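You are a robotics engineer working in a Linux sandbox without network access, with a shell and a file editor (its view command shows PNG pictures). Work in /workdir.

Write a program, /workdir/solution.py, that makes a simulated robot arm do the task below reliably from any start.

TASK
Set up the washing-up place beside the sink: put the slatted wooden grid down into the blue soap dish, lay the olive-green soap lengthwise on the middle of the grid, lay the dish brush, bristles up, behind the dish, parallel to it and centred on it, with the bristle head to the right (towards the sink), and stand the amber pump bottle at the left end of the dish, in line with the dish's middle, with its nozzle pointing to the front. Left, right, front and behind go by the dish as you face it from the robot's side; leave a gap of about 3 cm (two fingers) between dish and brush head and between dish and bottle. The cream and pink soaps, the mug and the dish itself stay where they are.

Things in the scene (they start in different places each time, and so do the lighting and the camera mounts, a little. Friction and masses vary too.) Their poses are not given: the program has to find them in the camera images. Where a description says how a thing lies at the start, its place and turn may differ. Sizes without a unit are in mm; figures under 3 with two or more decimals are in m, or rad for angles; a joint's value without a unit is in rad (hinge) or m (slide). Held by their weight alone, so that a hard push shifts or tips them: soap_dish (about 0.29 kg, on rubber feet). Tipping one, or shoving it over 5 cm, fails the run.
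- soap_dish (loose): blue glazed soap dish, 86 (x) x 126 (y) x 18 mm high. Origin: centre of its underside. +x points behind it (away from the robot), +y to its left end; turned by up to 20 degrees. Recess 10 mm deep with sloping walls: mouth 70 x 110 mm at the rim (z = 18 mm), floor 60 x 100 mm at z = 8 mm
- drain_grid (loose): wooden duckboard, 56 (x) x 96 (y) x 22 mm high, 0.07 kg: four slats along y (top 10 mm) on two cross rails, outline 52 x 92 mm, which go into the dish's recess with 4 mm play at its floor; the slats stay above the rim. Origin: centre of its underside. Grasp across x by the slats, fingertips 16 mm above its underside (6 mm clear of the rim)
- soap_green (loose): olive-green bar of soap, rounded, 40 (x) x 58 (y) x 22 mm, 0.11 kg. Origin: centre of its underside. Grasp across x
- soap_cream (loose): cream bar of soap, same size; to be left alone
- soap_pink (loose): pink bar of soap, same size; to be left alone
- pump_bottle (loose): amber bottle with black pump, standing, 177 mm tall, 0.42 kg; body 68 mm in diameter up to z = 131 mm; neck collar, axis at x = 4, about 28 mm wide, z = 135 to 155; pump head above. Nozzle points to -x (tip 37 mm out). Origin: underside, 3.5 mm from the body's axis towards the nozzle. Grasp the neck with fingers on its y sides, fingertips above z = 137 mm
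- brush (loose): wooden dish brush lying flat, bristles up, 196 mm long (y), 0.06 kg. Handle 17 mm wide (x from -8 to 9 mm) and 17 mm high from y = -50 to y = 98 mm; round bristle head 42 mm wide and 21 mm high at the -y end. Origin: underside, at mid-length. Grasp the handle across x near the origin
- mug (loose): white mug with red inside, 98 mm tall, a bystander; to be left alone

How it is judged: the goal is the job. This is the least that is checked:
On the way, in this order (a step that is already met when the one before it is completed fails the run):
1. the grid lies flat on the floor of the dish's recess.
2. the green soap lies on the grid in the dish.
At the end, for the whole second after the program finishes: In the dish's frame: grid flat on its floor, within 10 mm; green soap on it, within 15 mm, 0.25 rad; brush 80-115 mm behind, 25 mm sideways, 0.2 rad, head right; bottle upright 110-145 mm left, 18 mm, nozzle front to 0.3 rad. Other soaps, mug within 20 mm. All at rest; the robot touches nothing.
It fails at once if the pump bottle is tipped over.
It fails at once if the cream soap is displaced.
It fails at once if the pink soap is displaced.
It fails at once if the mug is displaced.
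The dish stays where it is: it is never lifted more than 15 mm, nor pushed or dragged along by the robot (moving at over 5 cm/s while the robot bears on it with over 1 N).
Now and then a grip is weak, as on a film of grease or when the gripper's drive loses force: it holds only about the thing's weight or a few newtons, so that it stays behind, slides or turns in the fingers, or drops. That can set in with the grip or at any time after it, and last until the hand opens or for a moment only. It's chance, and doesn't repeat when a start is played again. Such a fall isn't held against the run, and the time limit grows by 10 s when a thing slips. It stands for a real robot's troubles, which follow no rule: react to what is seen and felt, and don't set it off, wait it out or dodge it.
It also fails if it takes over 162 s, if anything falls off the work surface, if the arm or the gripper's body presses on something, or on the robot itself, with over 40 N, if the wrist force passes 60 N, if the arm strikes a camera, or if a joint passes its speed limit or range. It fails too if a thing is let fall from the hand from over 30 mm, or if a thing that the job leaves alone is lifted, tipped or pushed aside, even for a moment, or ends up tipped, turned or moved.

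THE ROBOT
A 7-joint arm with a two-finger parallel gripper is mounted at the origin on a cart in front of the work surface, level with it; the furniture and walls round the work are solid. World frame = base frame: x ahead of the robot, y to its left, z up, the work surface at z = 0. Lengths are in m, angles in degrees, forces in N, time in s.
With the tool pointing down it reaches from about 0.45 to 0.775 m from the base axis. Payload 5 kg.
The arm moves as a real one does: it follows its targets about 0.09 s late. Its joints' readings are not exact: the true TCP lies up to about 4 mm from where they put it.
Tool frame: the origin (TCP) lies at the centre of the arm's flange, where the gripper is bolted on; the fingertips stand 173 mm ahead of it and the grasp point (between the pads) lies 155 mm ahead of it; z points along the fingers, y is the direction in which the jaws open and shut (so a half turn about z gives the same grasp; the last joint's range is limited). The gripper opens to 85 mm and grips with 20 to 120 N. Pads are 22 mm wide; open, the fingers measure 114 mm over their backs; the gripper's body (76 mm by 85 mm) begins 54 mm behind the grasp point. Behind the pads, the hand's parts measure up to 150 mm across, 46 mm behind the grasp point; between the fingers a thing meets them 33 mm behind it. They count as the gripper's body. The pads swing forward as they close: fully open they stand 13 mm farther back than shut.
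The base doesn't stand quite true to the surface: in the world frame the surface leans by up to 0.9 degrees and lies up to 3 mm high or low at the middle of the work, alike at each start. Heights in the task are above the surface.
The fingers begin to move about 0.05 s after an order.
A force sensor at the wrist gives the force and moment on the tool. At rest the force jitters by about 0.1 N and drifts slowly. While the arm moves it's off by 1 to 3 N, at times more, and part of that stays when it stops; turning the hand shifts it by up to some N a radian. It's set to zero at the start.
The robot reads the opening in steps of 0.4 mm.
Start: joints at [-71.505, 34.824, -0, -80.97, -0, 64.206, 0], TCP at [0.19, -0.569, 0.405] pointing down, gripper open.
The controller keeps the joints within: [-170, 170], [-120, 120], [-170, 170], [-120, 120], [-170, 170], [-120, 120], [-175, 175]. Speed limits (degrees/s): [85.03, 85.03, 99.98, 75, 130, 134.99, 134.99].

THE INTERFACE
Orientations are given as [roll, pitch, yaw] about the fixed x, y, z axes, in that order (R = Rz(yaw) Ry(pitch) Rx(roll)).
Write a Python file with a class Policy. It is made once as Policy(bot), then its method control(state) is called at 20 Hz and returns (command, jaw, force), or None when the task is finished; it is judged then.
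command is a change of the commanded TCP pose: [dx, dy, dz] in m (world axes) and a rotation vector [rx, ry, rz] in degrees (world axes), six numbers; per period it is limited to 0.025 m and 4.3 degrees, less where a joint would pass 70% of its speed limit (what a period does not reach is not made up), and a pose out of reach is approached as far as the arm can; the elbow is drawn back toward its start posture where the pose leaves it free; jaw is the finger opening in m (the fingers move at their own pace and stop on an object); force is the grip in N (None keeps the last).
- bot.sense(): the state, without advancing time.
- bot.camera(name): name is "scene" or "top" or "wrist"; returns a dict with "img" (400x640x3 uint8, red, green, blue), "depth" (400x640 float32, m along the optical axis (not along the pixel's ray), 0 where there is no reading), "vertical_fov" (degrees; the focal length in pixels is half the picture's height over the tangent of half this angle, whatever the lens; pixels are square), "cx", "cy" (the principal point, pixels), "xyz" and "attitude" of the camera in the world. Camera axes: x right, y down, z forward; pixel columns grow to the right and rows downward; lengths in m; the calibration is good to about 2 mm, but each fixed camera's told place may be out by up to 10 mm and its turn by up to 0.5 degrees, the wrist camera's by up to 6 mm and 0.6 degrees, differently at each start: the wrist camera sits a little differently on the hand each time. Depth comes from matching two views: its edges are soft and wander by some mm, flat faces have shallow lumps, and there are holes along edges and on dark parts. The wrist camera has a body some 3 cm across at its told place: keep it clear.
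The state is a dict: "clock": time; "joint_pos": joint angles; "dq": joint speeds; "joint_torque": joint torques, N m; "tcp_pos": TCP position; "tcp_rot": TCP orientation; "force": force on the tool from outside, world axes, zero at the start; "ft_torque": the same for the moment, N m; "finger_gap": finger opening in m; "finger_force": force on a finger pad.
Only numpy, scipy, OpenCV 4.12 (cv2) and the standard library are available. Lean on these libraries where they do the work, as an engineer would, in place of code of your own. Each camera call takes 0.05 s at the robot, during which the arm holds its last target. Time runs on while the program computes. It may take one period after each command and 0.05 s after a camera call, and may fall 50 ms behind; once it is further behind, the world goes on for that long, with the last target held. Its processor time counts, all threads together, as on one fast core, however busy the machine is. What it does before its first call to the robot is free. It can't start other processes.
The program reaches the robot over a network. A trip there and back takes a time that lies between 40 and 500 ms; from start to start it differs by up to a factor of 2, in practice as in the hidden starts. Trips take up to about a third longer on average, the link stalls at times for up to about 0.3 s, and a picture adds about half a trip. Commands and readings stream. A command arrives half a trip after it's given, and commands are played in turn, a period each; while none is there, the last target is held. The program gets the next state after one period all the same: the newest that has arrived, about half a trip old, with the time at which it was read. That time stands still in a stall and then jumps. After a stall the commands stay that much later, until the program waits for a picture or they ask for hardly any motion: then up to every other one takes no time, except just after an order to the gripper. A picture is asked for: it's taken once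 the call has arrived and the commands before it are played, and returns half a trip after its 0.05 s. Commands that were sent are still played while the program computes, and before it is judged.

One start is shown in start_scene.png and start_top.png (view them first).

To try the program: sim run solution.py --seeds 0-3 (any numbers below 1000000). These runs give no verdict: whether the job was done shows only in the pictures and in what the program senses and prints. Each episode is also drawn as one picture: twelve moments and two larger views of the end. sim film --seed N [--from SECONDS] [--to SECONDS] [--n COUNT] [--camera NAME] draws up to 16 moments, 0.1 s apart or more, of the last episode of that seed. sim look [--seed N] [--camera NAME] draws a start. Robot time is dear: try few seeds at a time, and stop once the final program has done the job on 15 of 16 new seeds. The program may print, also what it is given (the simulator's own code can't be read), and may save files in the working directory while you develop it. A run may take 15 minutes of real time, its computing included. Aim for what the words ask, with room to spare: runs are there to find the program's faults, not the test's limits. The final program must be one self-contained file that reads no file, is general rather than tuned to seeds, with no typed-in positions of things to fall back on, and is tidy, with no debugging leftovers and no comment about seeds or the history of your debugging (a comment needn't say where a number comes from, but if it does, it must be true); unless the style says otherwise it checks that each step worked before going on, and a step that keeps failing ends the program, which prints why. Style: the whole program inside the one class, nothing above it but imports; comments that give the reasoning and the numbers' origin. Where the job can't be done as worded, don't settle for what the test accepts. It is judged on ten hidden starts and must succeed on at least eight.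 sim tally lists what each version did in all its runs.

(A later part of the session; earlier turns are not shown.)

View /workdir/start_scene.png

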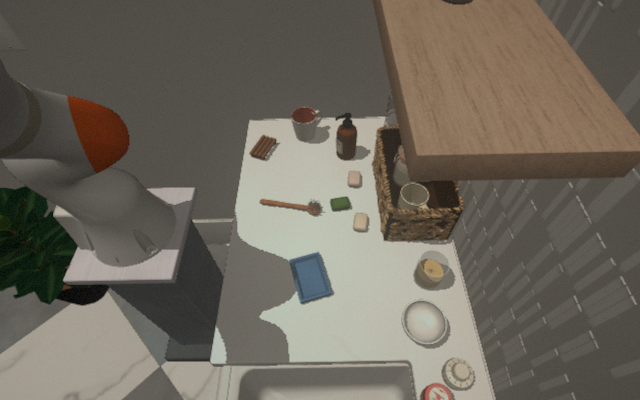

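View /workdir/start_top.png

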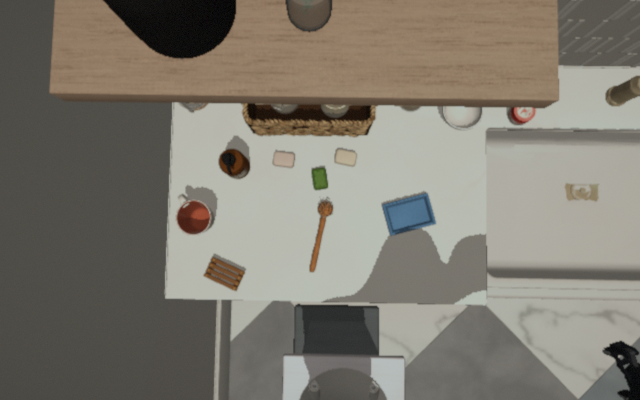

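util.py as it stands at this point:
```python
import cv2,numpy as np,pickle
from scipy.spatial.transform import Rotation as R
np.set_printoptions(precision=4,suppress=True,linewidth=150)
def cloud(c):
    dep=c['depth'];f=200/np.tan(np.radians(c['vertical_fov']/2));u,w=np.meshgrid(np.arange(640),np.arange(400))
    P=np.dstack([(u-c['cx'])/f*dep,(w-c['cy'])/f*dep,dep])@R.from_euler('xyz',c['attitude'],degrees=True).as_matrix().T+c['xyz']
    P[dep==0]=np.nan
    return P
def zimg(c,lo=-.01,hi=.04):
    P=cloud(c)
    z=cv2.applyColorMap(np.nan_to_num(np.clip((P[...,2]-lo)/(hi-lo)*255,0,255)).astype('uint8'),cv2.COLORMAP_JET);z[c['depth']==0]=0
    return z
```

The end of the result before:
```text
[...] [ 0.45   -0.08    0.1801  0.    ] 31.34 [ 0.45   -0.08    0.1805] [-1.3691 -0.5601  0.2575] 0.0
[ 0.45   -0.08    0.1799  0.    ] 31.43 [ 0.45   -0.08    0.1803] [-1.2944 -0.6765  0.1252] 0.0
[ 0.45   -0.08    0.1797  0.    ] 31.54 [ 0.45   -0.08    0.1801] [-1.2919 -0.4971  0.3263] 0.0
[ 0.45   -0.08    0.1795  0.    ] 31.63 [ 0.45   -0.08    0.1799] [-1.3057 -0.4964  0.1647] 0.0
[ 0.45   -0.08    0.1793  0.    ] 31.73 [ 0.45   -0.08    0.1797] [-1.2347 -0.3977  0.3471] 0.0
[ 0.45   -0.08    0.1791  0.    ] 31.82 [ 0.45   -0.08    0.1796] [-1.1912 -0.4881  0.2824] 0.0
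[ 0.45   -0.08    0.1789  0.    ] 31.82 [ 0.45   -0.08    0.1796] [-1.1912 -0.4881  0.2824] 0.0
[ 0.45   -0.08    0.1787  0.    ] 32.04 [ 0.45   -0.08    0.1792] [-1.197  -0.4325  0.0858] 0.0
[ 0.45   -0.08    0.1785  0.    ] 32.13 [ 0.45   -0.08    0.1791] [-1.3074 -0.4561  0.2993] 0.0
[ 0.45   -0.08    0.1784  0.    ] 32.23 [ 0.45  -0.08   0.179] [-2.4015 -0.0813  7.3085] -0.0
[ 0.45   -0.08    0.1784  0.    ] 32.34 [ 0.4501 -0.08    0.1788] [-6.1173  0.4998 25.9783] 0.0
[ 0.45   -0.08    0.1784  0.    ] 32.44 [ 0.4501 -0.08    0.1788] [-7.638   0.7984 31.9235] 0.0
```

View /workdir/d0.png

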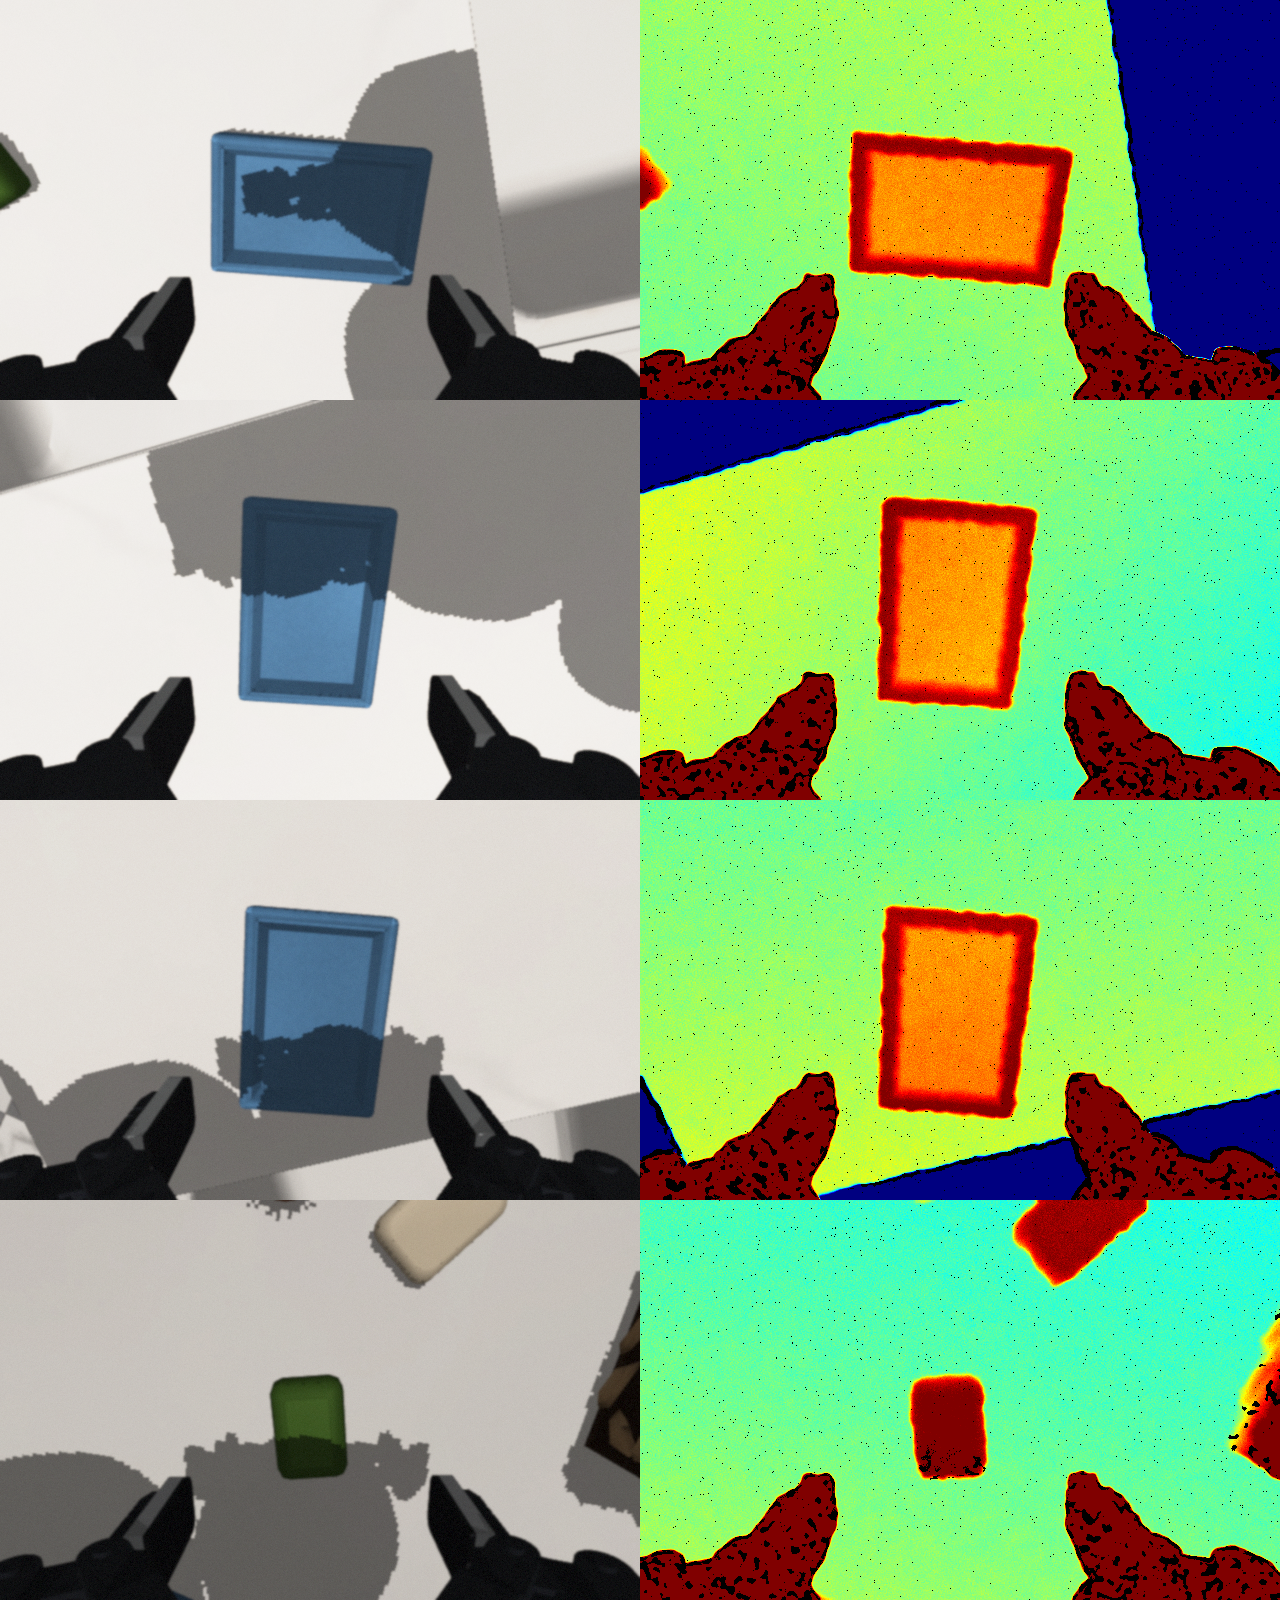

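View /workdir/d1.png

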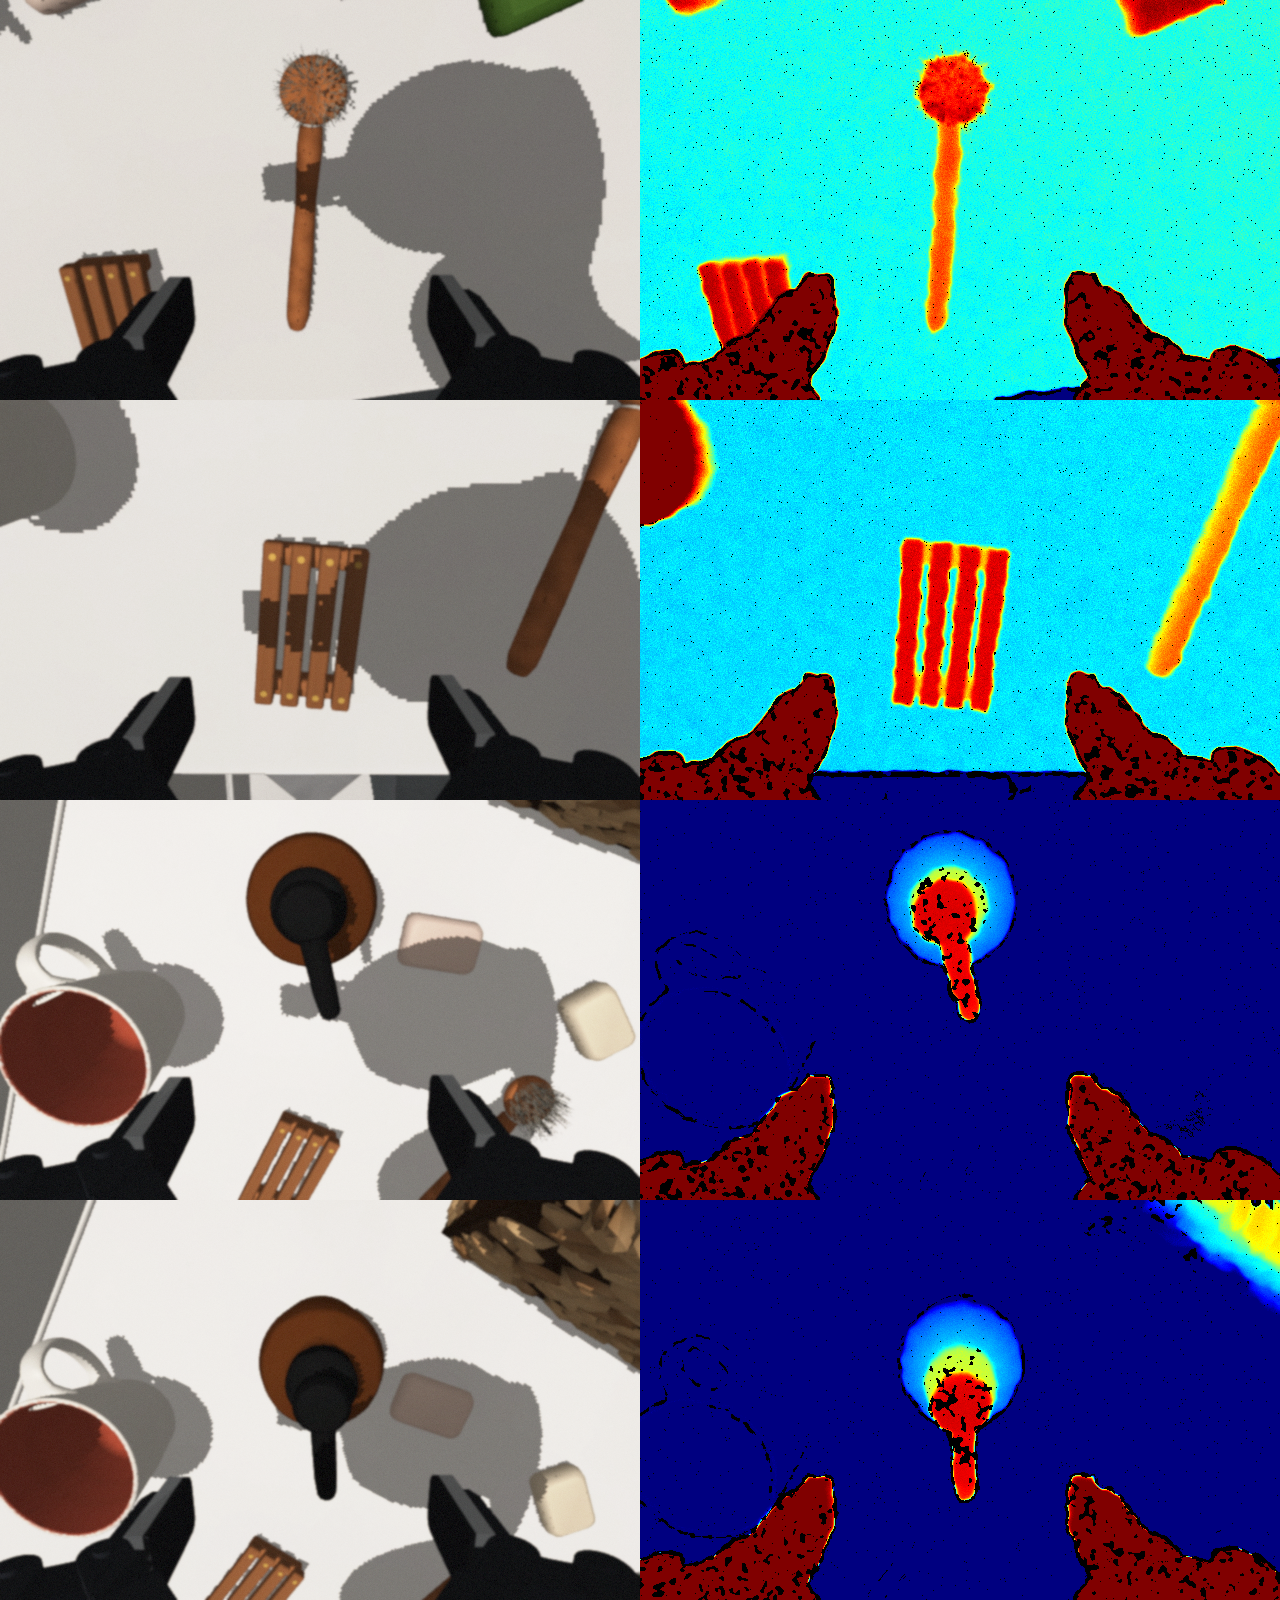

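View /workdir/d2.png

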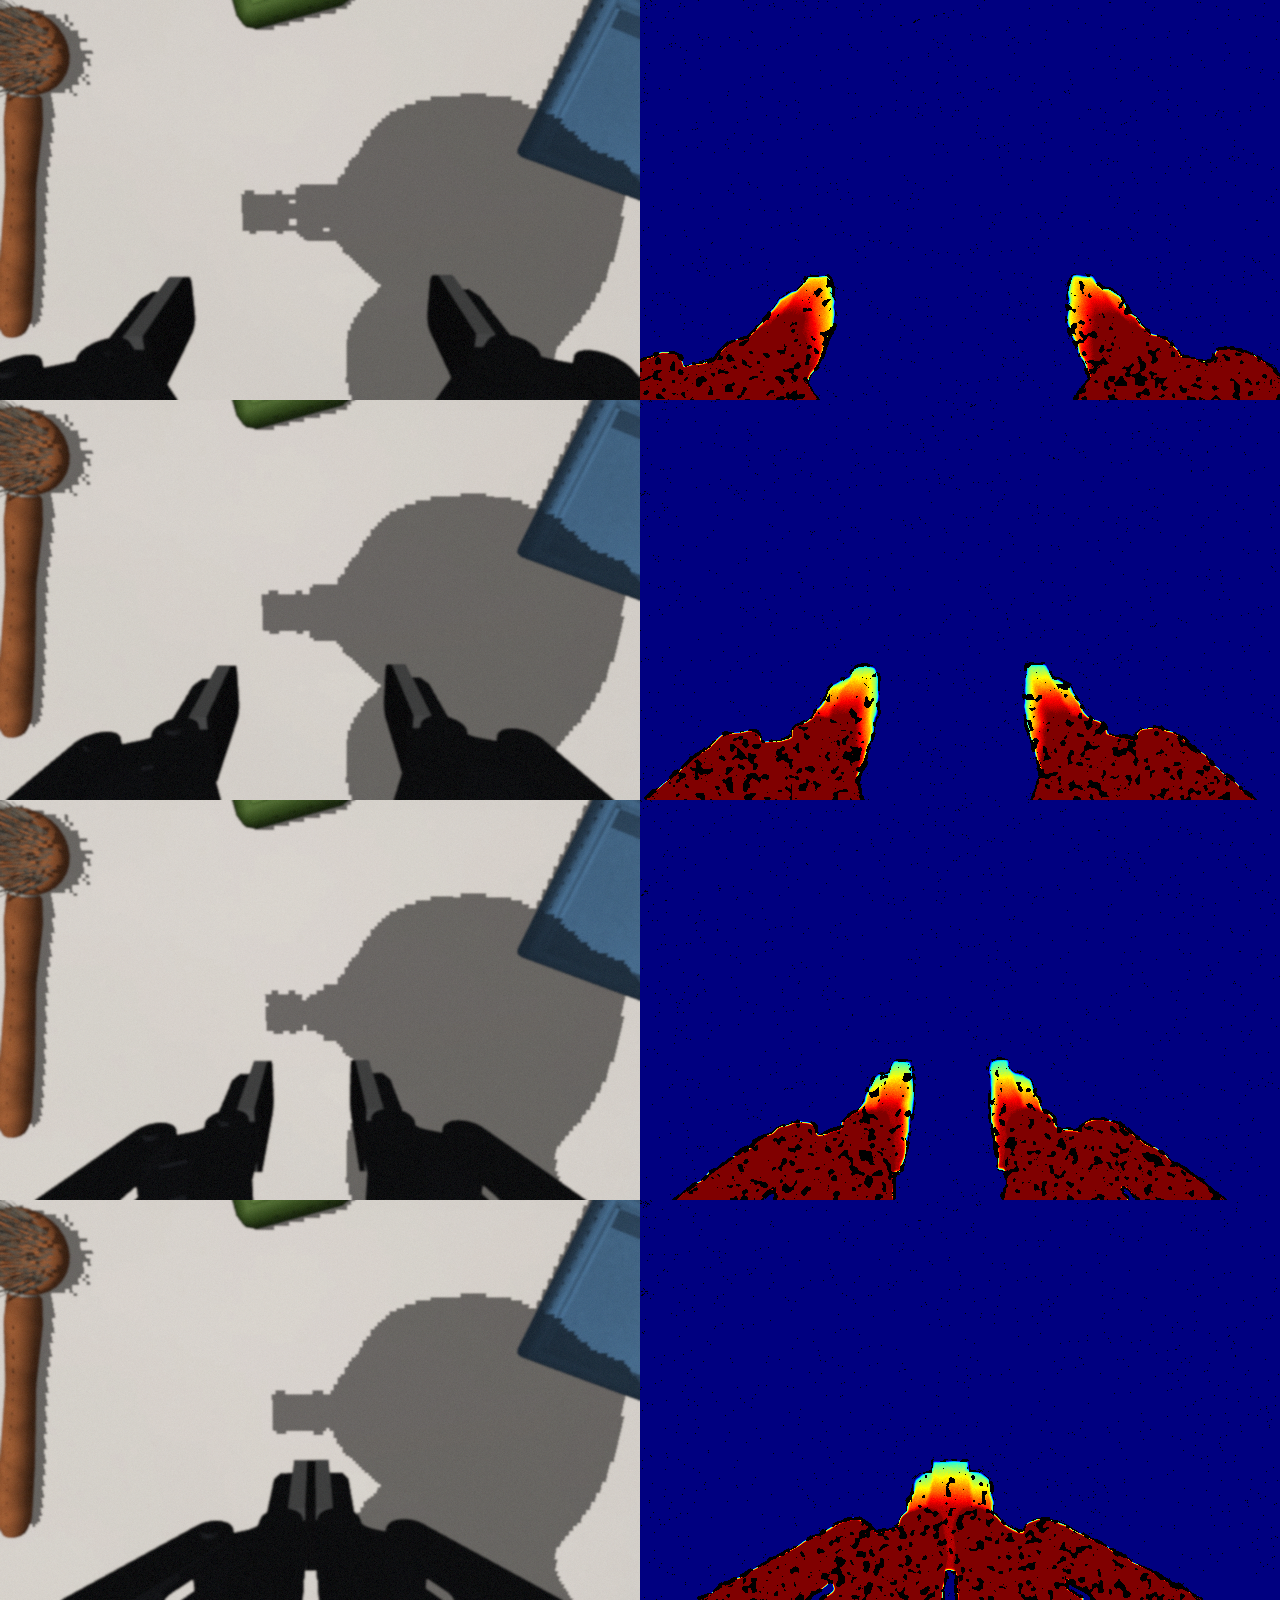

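```bash
cd /workdir; cat > an.py <<'E'
from util import *
pics,log=pickle.load(open('data/probe.pkl','rb'))
def plane(P,xy):
    Q=P.reshape(-1,3)[::7];Q=Q[np.abs(Q[:,2])<.02]
    k=np.abs(Q[:,2]-np.median(Q[:,2]))<.005
    for t in (.003,.0015,.0015):
        A=np.c_[Q[:,:2]-xy,np.ones(len(Q))];c=np.linalg.lstsq(A[k],Q[k,2],rcond=None)[0];r=A@c-Q[:,2];k=np.abs(r)<t
    return c,r[k].std()
for n,c in pics.items():
    st=c['st'];Rt=R.from_euler('xyz',st['tcp_rot'],degrees=True);Rc=R.from_euler('xyz',c['attitude'],degrees=True)
    print(n,Rt.inv().apply(c['xyz']-st['tcp_pos']),(Rt.inv()*Rc).as_euler('xyz',degrees=True),plane(cloud(c),c['cmd'][:2]))
rows=[]
for n in ('g85','g56','g30','g0'):
    c=pics[n];g=c['st']['finger_gap'];f=200/np.tan(np.radians(c['vertical_fov']/2))
    st=c['st'];Rt=R.from_euler('xyz',st['tcp_rot'],degrees=True);Rc=R.from_euler('xyz',c['attitude'],degrees=True)
    tip=.173-(.0569-np.sqrt(.05715**2-(g/2-.0049)**2))*13/13.9
    im=cv2.resize(c['img'][240:340,150:470,::-1],None,fx=4,fy=4,interpolation=cv2.INTER_NEAREST)
    im=(255*(im/255.)**.6).astype('uint8')
    for s in(-1,1):
      for x in (.011,-.011):
        p=Rc.inv().apply(Rt.apply([x,s*g/2,tip])+st['tcp_pos']-c['xyz']);u=p[:2]/p[2]*f+[c['cx'],c['cy']]
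        print(n,tip,s,x,u,p[2]);cv2.circle(im,(int((u[0]-150+.5)*4),int((u[1]-240+.5)*4)),2,(0,0,255),-1)
    rows.append(im)
cv2.imwrite('d.png',np.vstack(rows))
c=pics['g0'];print(c['depth'][256:276:2,296:328:3])
for k in (0,1):
    c=pickle.load(open('data/c%d.pkl'%k,'rb'))['wrist'];m=c['img'].max(2)<45
    for sl in (slice(150,300),slice(320,480)):
        y,x=np.nonzero(m[:,sl]);print(k,y.min(),x.min()+sl.start,x.max()+sl.start)
E
python3 an.py
```

View /workdir/d.png

```text
dish0 [0.0724 0.0034 0.0293] [-16.4196  -0.0216  89.9314] (array([ 0.0047, -0.0051,  0.011 ]), np.float64(0.000625081882650104))
dish1 [0.0724 0.0034 0.0293] [-16.4205  -0.0221  89.9303] (array([ 0.0129, -0.0129,  0.0105]), np.float64(0.0006221732575748739))
dish2 [0.0724 0.0034 0.0293] [-16.4197  -0.0224  89.9316] (array([-0.0038, -0.0152,  0.0112]), np.float64(0.0006277448447359057))
soap [0.0724 0.0034 0.0293] [-16.4198  -0.0221  89.9298] (array([-0.0025, -0.017 ,  0.0088]), np.float64(0.0006164001227833808))
brush [0.0724 0.0033 0.0293] [-16.4191  -0.022   89.9304] (array([ 0.0024, -0.0027,  0.0058]), np.float64(0.0006356840150526944))
grid [0.0724 0.0034 0.0293] [-16.4206  -0.0218  89.9307] (array([ 0.0006, -0.0013,  0.004 ]), np.float64(0.0006196109027999345))
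bottle [0.0724 0.0033 0.0293] [-16.4205  -0.0236  89.933 ] (array([-0.0012, -0.0036,  0.0042]), np.float64(0.0006598965441611331))
bottle2 [0.0724 0.0034 0.0293] [-16.4202  -0.0219  89.9323] (array([-0.0023, -0.0043,  0.0043]), np.float64(0.0006601522317416978))
g85 [0.0724 0.0034 0.0293] [-16.4201  -0.0218  89.9318] (array([ 0.0017, -0.0034,  0.0079]), np.float64(0.0006159263966153352))
g56 [0.0724 0.0034 0.0293] [-16.4198  -0.0217  89.931 ] (array([ 0.0017, -0.0034,  0.0079]), np.float64(0.0006163817473537315))
g30 [0.0724 0.0034 0.0293] [-16.4197  -0.0221  89.9306] (array([ 0.0017, -0.0035,  0.0079]), np.float64(0.0006134125882628868))
g0 [0.0724 0.0034 0.0293] [-16.4192  -0.0216  89.9311] (array([ 0.0017, -0.0035,  0.0079]), np.float64(0.0006148349435418218))
low [0.0724 0.0033 0.0293] [-16.4199  -0.0231  89.9296] (array([ 0.0018, -0.0019,  0.0082]), np.float64(0.0005873702030186014))
g85 0.16009202219568563 -1 0.011 [190.8562 259.1841] 0.14284362983291418
g85 0.16009202219568563 -1 -0.011 [196.086  312.7247] 0.14906254507197148
g85 0.16009202219568563 1 0.011 [426.1397 259.479 ] 0.14284114492628547
g85 0.16009202219568563 1 -0.011 [421.5533 313.0082] 0.14906006016534276
g56 0.16865976480449912 -1 0.011 [235.5287 249.6009] 0.15106028385954412
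g56 0.16865976480449912 -1 -0.011 [238.718  300.7235] 0.1572790990558499
g56 0.16865976480449912 1 0.011 [382.5095 249.7868] 0.15105904287992503
g56 0.16865976480449912 1 -0.011 [379.8872 300.9024] 0.15727785807623082
g30 0.17239652733421454 -1 0.011 [270.8818 245.7558] 0.15464700004220513
g30 0.17239652733421454 -1 -0.011 [272.6329 295.8873] 0.16086578451763764
g30 0.17239652733421454 1 0.011 [347.5844 245.8536] 0.154646195165084
g30 0.17239652733421454 1 -0.011 [346.3704 295.9815] 0.1608649796405165
g0 0.17303699040602025 -1 0.011 [309.2487 245.1551] 0.1552619507441113
g0 0.17303699040602025 -1 -0.011 [309.5161 295.119 ] 0.1614805422124557
g0 0.17303699040602025 1 0.011 [309.2487 245.1551] 0.1552619507441113
g0 0.17303699040602025 1 -0.011 [309.5161 295.119 ] 0.1614805422124557
[[0.2425 0.2427 0.2413 0.2421 0.2411 0.2417 0.242  0.2417 0.2415 0.2427 0.2407]
 [0.2371 0.2346 0.233  0.2303 0.2312 0.2314 0.2358 0.2377 0.2371 0.231  0.2336]
 [0.1906 0.1898 0.1852 0.     0.1839 0.1809 0.     0.1857 0.187  0.     0.    ]
 [0.1539 0.1546 0.1526 0.1532 0.1519 0.1497 0.1491 0.1501 0.1511 0.1511 0.1541]
 [0.1468 0.1469 0.1464 0.1464 0.1461 0.1468 0.1469 0.1447 0.1462 0.1475 0.1484]
 [0.1443 0.1442 0.1438 0.1451 0.1446 0.1434 0.1452 0.1436 0.1441 0.144  0.1492]
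 [0.1432 0.1429 0.1426 0.1429 0.1427 0.1416 0.1426 0.1433 0.1429 0.142  0.1495]
 [0.1398 0.1406 0.1409 0.1399 0.1407 0.1411 0.1418 0.141  0.1398 0.1415 0.1443]
 [0.1394 0.1392 0.1394 0.139  0.141  0.1407 0.1402 0.1393 0.1402 0.1397 0.1404]
 [0.1375 0.1397 0.1382 0.1369 0.1389 0.1377 0.1393 0.1388 0.138  0.1385 0.1369]]
0 224 150 299
0 235 320 479
1 274 150 277
1 284 320 479
```

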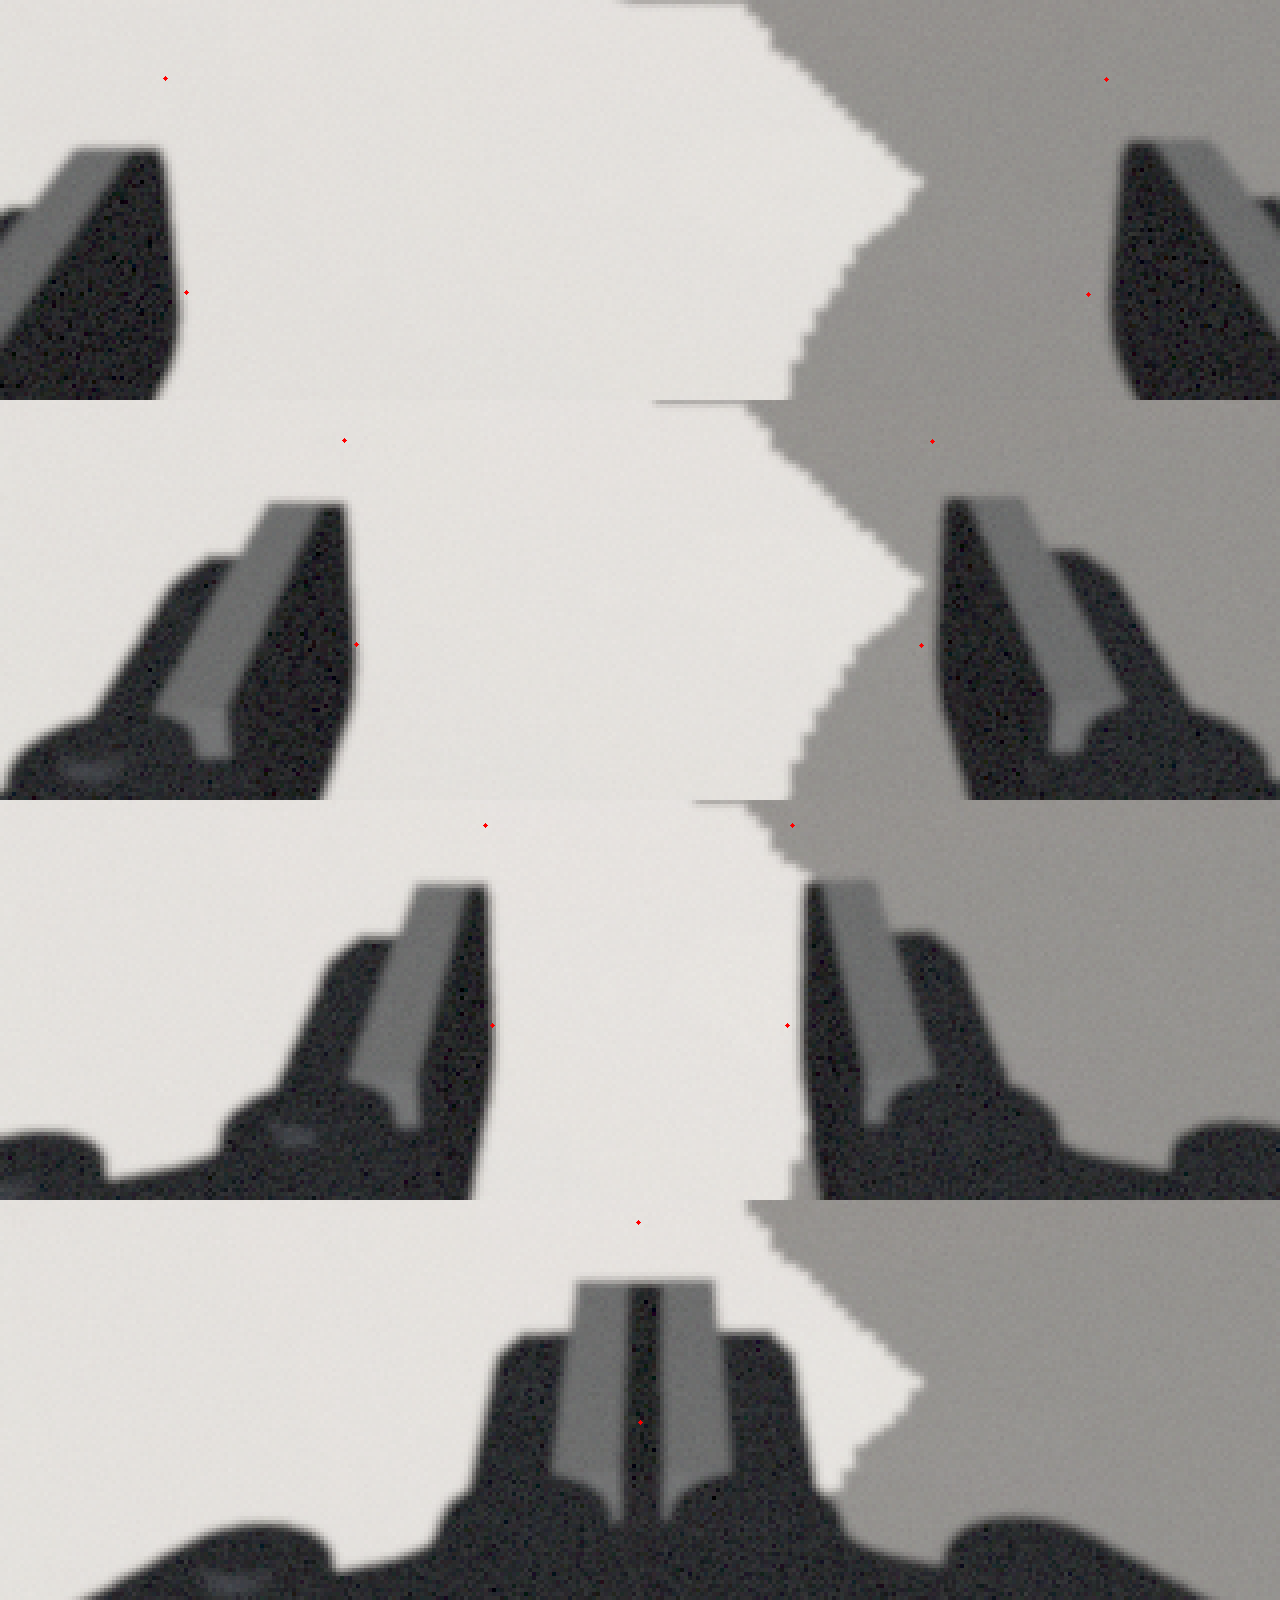

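```bash
cd /workdir; cat > an2.py <<'E'
from util import *
pics,log=pickle.load(open('data/probe.pkl','rb'))
def hsv(c,pts):
    im=cv2.blur(c['img'].astype('float32'),(3,3));P=cloud(c);w=np.median(im[np.abs(P[...,2])<.012],0)
    h=cv2.cvtColor((im/w).astype('float32'),cv2.COLOR_RGB2HSV)
    print(' white',w)
    for n,(u,v) in pts.items(): print('  ',n,im[v,u],h[v,u])
hsv(pics['dish0'],dict(lit=(260,235),sh=(380,200),shadow=(430,100),blk=(180,320),grey=(160,310)))
hsv(pics['soap'],dict(g=(305,215),gs=(310,255),cream=(440,30),creamside=(395,60)))
hsv(pics['grid'],dict(w=(290,250),ws=(350,220),b=(600,50),bs=(550,200)))
hsv(pics['bottle'],dict(amb=(265,80),blk=(305,110),mug=(70,260),mug2=(128,228),pink=(440,155)))
hsv(pickle.load(open('data/c0.pkl','rb'))['top'],dict(dish=(451,218),g=(376,191),brush=(320,232),head=(326,205),grid=(261,256),bot=(243,170),pump=(232,163),mug=(198,219),mug2=(186,215)))
rows=[]
for n,cx,cy,z0,z1 in (('bottle',.62,.28,.12,.19),('bottle2',.62,.28,.12,.19),('brush',.47,.078,0,.035)):
    c=pics[n];P=cloud(c).reshape(-1,3);col=c['img'].reshape(-1,3)[:,::-1]
    s=2000 if n=='brush' else 4000
    k=(P[:,2]>z0)&(np.abs(P[:,0]-cx)<239/s)&(np.abs(P[:,1]-cy)<(.03 if n=='brush' else 239/s));P=P[k];col=col[k]
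    a=np.full((480,480,3),255,'uint8');b=a.copy();a2=a.copy()
    i=((P[:,0]-cx)*s+240).astype(int);j=((P[:,1]-cy)*s+240).astype(int)
    a[j,i]=col; b[j,i]=cv2.applyColorMap(np.clip((P[:,2]-z0)/(z1-z0)*255,0,255).astype('uint8')[:,None],cv2.COLORMAP_JET)[:,0]
    a2[np.clip(479-((P[:,2]-z0)*s).astype(int),0,479),i]=col
    for im in(a,b,a2): im[::s//100,::2]=150;im[::2,::s//100]=150
    rows.append(np.hstack([a,b,a2]))
cv2.imwrite('d.png',np.vstack(rows))
E
python3 an2.py
```

View /workdir/d.png

```text
 white [238.6667 235.8889 232.4444]
   lit [ 86.1111 129.1111 166.6667] [208.5801   0.4968   0.717 ]
   sh [40.4444 58.7778 77.4444] [210.7848   0.4914   0.3332]
   shadow [127.7778 124.8889 120.8889] [36.7047  0.0286  0.5354]
   blk [14.7778 15.2222 15.3333] [201.2624   0.0614   0.066 ]
   grey [42.7778 43.1111 44.1111] [219.9297   0.0555   0.1898]
 white [198.4444 193.4444 187.6667]
   g [60.2222 87.2222 34.4444] [93.0845  0.5929  0.4509]
   gs [25.     36.6667 11.4444] [89.6662  0.6783  0.1895]
   cream [181.3333 166.     141.4444] [39.1422  0.1752  0.9138]
   creamside [87.4444 79.1111 68.5556] [34.7646  0.171   0.4406]
 white [229.6667 226.6667 221.4444]
   w [110.      67.6667  40.5556] [23.4042  0.6176  0.479 ]
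   ws [66.5556 41.7778 25.3333] [23.9168  0.6052  0.2898]
   b [89.5556 51.7778 29.5556] [22.2164  0.6577  0.3899]
   bs [81.2222 47.1111 27.7778] [21.665   0.6453  0.3537]
 white [240.     237.3333 233.8889]
   amb [104.2222  53.8889  25.1111] [21.9697  0.7528  0.4343]
   blk [27.3333 26.3333 26.6667] [297.539    0.0268   0.114 ]
   mug [80.2222 35.1111 25.8889] [9.9972 0.6689 0.3343]
   mug2 [189.5556  82.5556  58.2222] [10.9726  0.6848  0.7898]
   pink [117.8889 102.8889  93.2222] [22.636   0.1886  0.4912]
 white [178.1111 175.7778 167.8889]
   dish [ 74.1111 105.8889 126.7778] [207.0286   0.449    0.7551]
   g [ 85.5556 110.5556  54.3333] [89.202   0.4854  0.629 ]
   brush [126.3333 103.5556  84.3333] [25.1653  0.2918  0.7093]
   head [126.7778  86.1111  52.8889] [26.4432  0.5574  0.7118]
   grid [116.7778  90.7778  69.7778] [25.2012  0.3661  0.6556]
   bot [50.7778 28.3333 10.2222] [26.8421  0.7864  0.2851]
   pump [19.3333 18.7778 18.7778] [260.5547   0.0449   0.1118]
   mug [150.4444  76.5556  53.2222] [13.4765  0.6247  0.8447]
   mug2 [69.5556 32.6667 23.1111] [11.4332  0.6475  0.3905]
```

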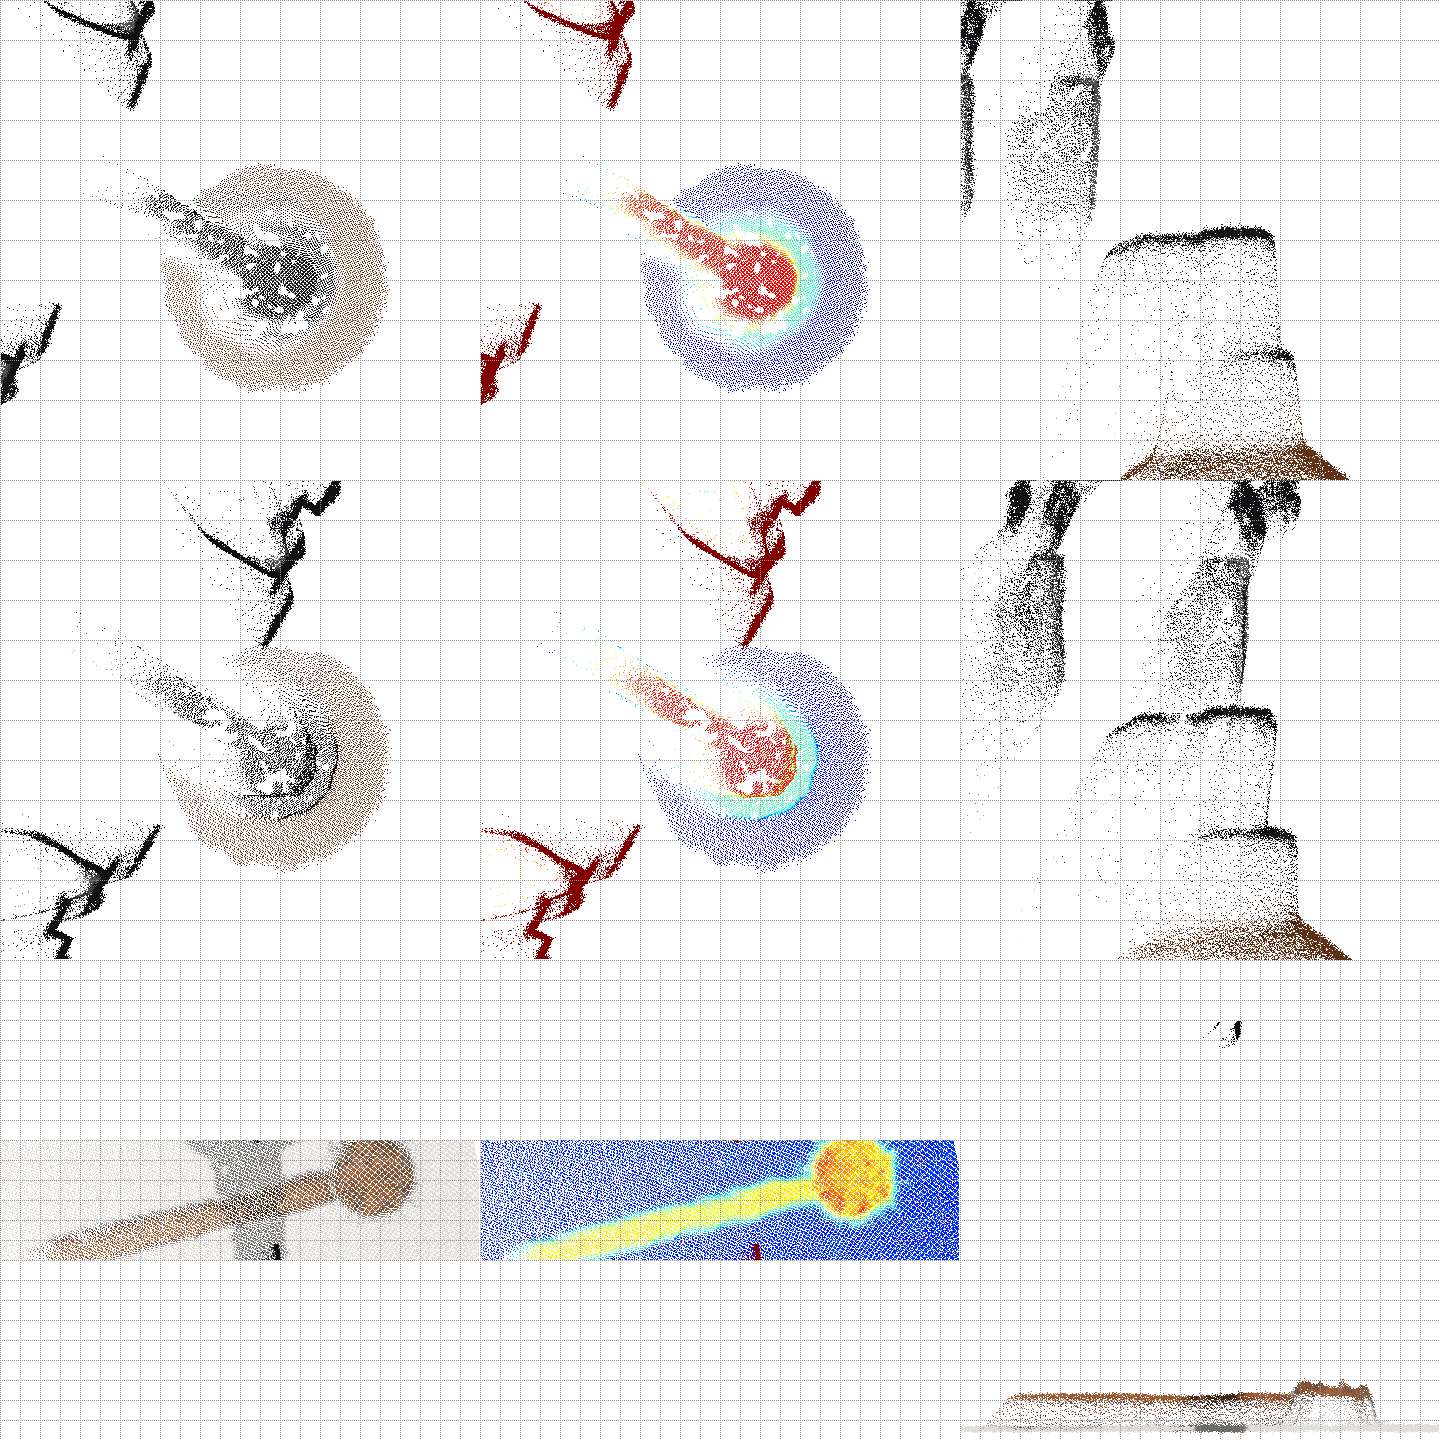

